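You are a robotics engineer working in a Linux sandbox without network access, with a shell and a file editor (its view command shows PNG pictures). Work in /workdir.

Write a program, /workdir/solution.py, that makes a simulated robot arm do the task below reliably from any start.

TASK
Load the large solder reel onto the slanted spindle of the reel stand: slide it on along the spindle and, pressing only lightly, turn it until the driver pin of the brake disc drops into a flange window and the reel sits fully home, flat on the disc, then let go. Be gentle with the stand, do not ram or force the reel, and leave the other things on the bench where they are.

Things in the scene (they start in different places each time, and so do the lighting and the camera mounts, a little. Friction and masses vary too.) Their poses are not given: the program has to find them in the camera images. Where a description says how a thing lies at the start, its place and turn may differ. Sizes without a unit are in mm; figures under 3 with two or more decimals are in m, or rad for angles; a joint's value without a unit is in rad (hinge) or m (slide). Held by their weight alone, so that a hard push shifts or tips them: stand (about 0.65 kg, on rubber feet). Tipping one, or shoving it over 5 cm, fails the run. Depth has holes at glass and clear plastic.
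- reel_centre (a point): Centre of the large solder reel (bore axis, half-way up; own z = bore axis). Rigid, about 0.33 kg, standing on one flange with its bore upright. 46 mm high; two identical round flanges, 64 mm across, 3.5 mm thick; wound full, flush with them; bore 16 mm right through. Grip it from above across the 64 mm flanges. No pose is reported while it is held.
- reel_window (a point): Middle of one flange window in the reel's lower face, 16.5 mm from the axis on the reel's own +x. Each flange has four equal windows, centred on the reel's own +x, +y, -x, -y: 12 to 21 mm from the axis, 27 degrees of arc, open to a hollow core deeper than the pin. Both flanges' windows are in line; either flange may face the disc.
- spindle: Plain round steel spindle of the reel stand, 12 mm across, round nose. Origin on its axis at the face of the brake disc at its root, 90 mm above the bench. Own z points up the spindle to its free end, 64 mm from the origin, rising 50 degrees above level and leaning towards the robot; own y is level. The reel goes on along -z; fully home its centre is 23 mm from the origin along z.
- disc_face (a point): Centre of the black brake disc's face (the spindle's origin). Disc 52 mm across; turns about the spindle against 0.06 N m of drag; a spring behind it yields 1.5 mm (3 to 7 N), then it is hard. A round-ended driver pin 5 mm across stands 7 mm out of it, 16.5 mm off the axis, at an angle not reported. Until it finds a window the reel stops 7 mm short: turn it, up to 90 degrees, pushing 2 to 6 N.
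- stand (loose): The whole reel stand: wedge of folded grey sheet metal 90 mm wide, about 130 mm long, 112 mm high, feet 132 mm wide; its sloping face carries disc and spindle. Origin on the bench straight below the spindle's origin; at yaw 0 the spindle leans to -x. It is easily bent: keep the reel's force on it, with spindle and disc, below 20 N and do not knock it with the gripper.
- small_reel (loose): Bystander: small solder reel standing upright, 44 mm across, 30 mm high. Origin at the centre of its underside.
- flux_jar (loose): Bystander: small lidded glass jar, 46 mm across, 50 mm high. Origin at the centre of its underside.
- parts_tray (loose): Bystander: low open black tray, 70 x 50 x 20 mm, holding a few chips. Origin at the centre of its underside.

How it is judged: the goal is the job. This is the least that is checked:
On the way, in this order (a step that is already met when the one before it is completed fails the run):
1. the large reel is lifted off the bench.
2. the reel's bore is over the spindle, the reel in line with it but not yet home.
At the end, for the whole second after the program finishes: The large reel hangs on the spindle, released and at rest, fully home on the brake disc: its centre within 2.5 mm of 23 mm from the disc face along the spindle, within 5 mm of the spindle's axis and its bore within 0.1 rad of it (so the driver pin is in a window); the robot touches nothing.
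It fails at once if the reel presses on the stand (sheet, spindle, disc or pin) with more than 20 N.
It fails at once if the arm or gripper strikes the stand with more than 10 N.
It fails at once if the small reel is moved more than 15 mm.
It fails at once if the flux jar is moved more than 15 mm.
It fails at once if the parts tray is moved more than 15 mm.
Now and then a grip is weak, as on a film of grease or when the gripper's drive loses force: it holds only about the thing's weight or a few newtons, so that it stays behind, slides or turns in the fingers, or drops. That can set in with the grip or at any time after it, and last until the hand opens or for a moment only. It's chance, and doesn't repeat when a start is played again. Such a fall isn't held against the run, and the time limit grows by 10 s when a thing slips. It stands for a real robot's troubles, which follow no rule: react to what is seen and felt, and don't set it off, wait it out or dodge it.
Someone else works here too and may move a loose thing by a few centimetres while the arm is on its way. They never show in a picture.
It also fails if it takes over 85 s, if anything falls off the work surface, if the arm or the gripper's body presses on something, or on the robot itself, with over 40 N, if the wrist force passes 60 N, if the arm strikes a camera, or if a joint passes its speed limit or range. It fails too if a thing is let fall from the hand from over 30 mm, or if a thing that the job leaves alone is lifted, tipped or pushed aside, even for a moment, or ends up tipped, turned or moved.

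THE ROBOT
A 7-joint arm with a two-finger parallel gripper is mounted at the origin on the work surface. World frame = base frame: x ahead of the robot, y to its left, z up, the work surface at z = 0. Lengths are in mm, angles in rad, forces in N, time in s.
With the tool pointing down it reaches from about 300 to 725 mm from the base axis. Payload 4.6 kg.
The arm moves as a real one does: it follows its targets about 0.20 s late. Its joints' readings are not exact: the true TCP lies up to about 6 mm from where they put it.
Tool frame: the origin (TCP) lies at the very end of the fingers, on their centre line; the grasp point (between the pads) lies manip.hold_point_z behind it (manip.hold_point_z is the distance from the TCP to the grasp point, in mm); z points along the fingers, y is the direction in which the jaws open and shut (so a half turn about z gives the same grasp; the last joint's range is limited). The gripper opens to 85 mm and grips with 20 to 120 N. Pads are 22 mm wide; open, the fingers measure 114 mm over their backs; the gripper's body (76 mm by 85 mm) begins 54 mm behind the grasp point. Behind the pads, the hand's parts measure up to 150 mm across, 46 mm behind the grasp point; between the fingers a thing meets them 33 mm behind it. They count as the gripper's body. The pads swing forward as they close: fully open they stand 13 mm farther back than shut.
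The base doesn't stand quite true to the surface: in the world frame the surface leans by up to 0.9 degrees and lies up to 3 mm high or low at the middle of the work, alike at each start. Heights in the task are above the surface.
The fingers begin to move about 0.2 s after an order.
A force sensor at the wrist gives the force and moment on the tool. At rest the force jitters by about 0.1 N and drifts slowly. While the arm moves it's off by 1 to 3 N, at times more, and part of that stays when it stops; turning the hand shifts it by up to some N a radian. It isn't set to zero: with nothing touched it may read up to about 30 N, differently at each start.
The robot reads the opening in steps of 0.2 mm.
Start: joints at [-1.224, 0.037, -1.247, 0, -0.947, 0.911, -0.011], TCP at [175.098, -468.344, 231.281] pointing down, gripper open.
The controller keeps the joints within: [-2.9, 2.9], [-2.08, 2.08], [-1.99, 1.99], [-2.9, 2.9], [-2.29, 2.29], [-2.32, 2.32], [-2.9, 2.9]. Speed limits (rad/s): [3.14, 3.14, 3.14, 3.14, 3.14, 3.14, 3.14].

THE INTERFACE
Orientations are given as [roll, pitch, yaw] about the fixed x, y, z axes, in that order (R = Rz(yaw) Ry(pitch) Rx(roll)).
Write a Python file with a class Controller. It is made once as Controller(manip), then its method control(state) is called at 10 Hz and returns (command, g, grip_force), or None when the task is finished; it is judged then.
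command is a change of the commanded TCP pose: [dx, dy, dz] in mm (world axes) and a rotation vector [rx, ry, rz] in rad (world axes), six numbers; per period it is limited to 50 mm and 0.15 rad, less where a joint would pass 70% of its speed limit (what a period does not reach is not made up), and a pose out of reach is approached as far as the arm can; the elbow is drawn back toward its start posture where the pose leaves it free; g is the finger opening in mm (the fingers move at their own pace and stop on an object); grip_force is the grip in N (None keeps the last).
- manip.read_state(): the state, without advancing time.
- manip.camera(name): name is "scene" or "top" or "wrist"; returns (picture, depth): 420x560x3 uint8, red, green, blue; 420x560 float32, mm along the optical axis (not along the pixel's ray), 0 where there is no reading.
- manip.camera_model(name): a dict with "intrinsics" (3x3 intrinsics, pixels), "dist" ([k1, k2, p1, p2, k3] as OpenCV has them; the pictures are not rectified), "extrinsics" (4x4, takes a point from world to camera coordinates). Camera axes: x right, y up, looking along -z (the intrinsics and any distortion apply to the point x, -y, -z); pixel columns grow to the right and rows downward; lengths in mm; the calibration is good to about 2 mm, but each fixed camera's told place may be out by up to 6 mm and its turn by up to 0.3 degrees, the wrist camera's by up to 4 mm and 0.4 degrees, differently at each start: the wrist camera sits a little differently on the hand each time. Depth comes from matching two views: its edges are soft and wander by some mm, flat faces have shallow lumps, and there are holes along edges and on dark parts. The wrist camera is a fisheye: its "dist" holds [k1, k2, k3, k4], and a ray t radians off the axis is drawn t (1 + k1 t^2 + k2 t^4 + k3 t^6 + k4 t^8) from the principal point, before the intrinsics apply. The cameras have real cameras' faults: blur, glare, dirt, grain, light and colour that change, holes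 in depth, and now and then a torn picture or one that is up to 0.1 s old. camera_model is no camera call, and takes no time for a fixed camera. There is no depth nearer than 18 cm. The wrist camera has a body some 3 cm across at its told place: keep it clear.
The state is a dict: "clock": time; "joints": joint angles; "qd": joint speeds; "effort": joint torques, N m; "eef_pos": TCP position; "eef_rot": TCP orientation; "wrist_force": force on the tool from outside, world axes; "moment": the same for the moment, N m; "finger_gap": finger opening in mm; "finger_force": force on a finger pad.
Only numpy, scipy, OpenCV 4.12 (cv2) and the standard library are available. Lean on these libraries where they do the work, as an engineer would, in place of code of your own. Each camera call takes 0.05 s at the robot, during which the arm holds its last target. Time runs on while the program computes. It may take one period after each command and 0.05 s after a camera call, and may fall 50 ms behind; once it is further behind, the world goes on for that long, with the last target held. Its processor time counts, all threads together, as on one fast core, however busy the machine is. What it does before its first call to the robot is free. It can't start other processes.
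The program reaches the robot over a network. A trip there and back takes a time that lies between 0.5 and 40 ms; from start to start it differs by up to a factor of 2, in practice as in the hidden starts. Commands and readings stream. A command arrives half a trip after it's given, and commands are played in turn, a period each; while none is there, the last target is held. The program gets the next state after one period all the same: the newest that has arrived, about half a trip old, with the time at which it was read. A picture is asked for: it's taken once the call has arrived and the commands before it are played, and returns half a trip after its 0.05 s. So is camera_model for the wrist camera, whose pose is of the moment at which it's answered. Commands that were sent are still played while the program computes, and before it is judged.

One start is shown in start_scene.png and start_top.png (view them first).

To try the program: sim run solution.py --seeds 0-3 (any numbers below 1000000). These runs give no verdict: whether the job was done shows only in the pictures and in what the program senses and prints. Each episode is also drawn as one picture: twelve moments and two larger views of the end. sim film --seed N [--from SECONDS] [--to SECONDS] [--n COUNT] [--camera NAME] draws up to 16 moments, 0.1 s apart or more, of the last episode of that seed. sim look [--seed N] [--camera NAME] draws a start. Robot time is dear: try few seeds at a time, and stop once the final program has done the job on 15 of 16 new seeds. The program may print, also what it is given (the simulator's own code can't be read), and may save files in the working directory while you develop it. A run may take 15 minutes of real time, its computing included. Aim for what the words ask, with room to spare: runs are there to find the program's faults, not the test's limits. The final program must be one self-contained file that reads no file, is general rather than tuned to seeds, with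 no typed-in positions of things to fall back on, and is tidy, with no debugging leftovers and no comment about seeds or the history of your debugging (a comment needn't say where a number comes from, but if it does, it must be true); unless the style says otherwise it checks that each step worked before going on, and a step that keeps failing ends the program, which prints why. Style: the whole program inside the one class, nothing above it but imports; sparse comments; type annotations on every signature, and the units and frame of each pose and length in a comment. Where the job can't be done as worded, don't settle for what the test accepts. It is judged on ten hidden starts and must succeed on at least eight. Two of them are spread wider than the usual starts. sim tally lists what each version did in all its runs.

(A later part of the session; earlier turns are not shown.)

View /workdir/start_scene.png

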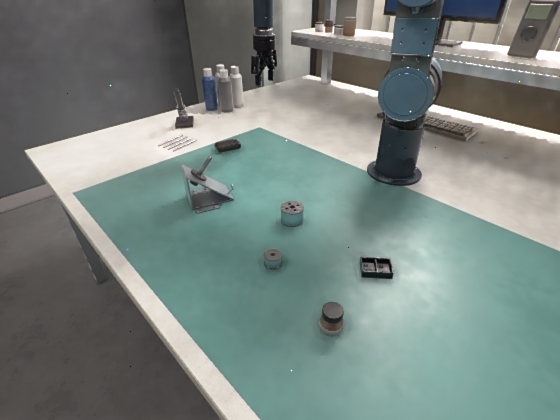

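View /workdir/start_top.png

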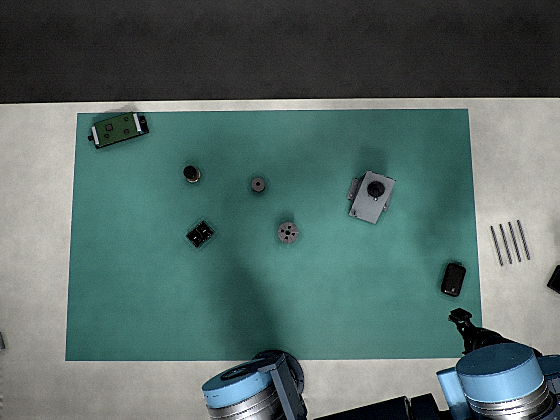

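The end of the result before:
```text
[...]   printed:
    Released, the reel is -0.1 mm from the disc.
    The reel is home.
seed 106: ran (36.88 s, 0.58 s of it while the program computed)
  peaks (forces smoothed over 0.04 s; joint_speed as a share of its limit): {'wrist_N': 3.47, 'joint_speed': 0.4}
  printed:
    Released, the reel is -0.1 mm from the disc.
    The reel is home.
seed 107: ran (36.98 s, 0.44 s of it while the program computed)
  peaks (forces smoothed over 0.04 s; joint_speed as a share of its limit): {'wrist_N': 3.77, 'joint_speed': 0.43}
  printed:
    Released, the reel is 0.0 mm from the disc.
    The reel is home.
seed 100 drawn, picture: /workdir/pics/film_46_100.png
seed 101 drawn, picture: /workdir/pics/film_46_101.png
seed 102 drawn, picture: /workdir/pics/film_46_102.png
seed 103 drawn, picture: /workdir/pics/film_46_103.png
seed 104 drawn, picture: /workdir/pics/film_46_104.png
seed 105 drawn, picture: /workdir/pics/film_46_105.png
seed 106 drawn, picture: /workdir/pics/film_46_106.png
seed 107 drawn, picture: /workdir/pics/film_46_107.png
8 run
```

```bash
cd /workdir; sim run solution.py --seeds 108-115 | grep -v drawn; sim tally | tail -4; python3 - <<'E'
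import cv2,glob,numpy as np
t=[]
for s in range(100,116):
    im=cv2.imread(glob.glob(f'pics/film_*_{s}.png')[0]);c=cv2.resize(im[845:955,240:350],None,fx=3,fy=3,interpolation=cv2.INTER_CUBIC);cv2.putText(c,str(s),(5,22),0,.7,(0,255,255),2);t.append(c)
cv2.imwrite('a.png',np.vstack([np.hstack(t[i:i+4]) for i in range(0,16,4)]))
E
```

View /workdir/a.png

```text
seed 108: ran (42.07 s, 0.45 s of it while the program computed)
  peaks (forces smoothed over 0.04 s; joint_speed as a share of its limit): {'wrist_N': 6.61, 'joint_speed': 0.32}; upsets: ['reel was moved 27 mm at 3.0 s']
  printed:
    Released, the reel is -0.2 mm from the disc.
    The reel is home.
seed 109: ran (36.63 s, 0.48 s of it while the program computed)
  peaks (forces smoothed over 0.04 s; joint_speed as a share of its limit): {'wrist_N': 5.92, 'joint_speed': 0.37}
  printed:
    Released, the reel is -0.1 mm from the disc.
    The reel is home.
seed 110: ran (38.03 s, 0.37 s of it while the program computed)
  peaks (forces smoothed over 0.04 s; joint_speed as a share of its limit): {'wrist_N': 7.24, 'joint_speed': 0.35}
  printed:
    Released, the reel is 0.1 mm from the disc.
    The reel is home.
seed 111: ran (40.48 s, 0.42 s of it while the program computed)
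  peaks (forces smoothed over 0.04 s; joint_speed as a share of its limit): {'wrist_N': 4.14, 'joint_speed': 0.32}
  printed:
    Released, the reel is 0.0 mm from the disc.
    The reel is home.
seed 112: ran (44.78 s, 0.32 s of it while the program computed)
  peaks (forces smoothed over 0.04 s; joint_speed as a share of its limit): {'wrist_N': 6.85, 'joint_speed': 0.31}
  printed:
    Released, the reel is -0.1 mm from the disc.
    The reel is home.
seed 113: ran (43.6 s, 0.35 s of it while the program computed)
  peaks (forces smoothed over 0.04 s; joint_speed as a share of its limit): {'wrist_N': 6.97, 'joint_speed': 0.3}
  printed:
    Released, the reel is -0.1 mm from the disc.
    The reel is home.
seed 114: ran (41.75 s, 0.29 s of it while the program computed)
  peaks (forces smoothed over 0.04 s; joint_speed as a share of its limit): {'wrist_N': 5.44, 'joint_speed': 0.34}
  printed:
    Released, the reel is -0.0 mm from the disc.
    The reel is home.
seed 115: ran (44.16 s, 0.23 s of it while the program computed)
  peaks (forces smoothed over 0.04 s; joint_speed as a share of its limit): {'wrist_N': 6.66, 'joint_speed': 0.33}
  printed:
    Released, the reel is -0.0 mm from the disc.
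    The reel is home.
8 run
version 6, dev.py: 3 runs, on seeds 11-13; peak wrist force 9 N, highest fall 1 mm, largest shift of a thing to be left alone 0 mm
version 7, dev.py: 4 runs, on seeds 1,11-12,14; peak wrist force 7 N, highest fall 0 mm, largest shift of a thing to be left alone 0 mm
version 8, dev.py: 12 runs, on seeds 20-31; peak wrist force 7 N, highest fall 0 mm, largest shift of a thing to be left alone 0 mm
version 9, solution.py as it stands: 16 runs, on seeds 100-115; peak wrist force 7 N, highest fall 0 mm, largest shift of a thing to be left alone 0 mm
```

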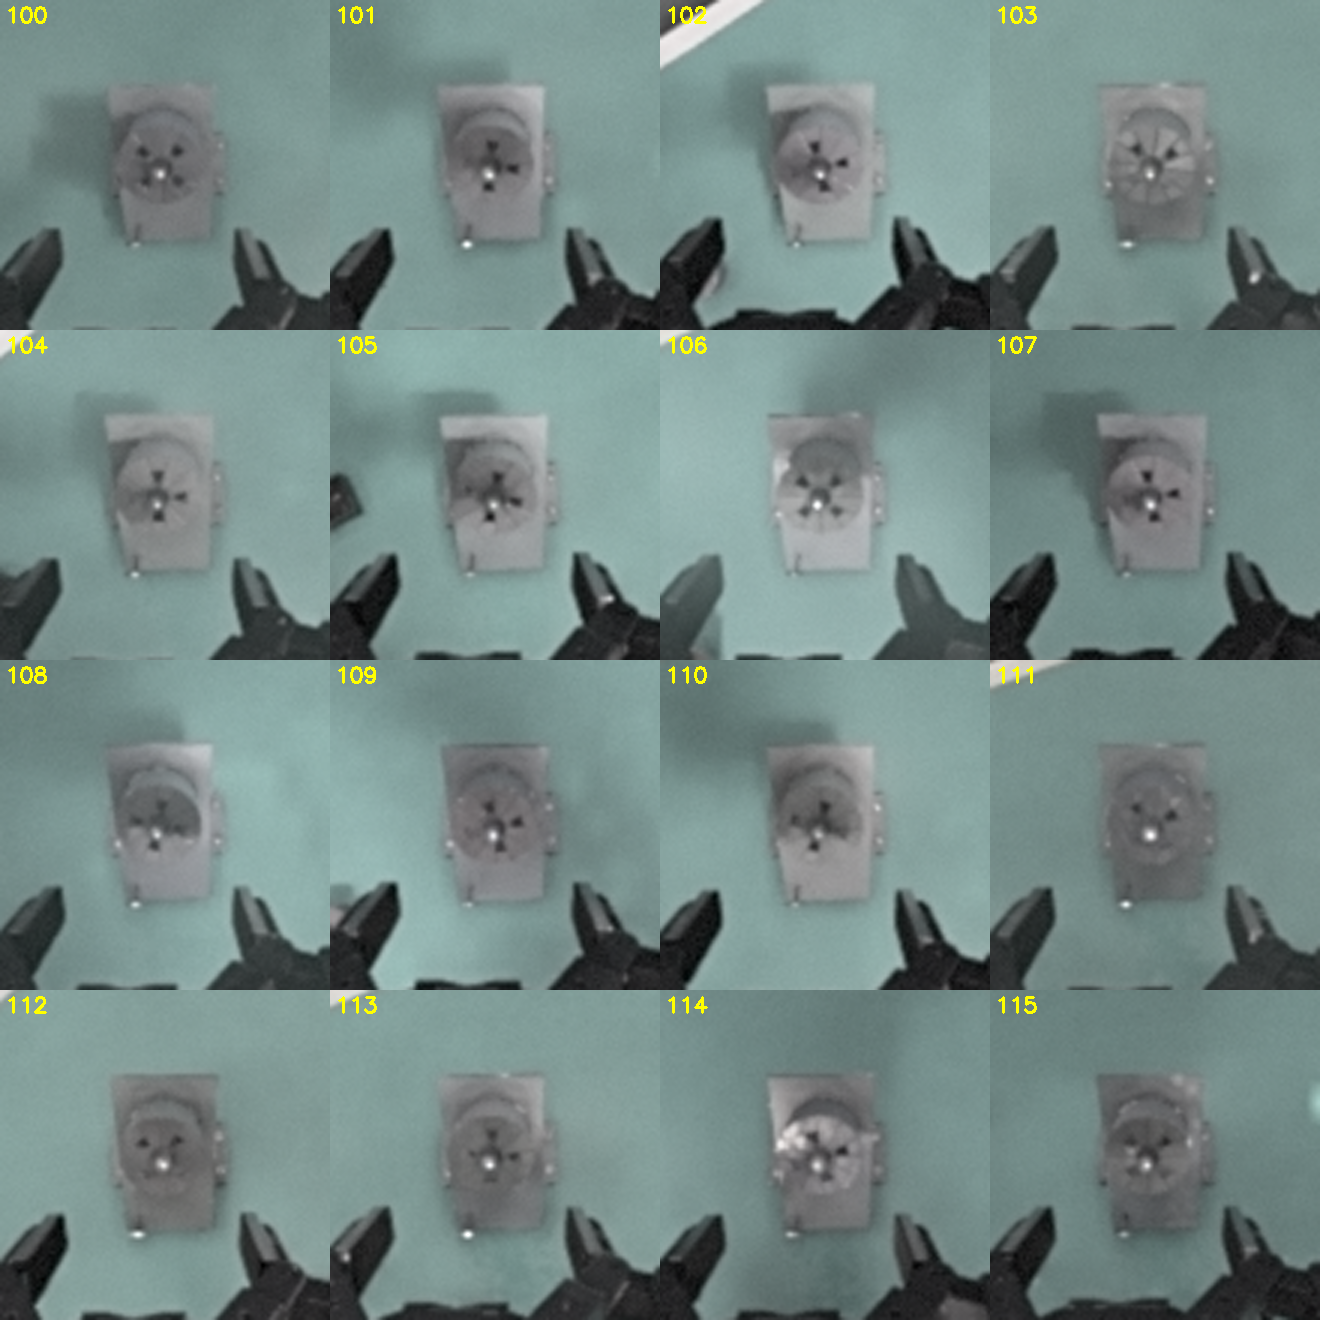

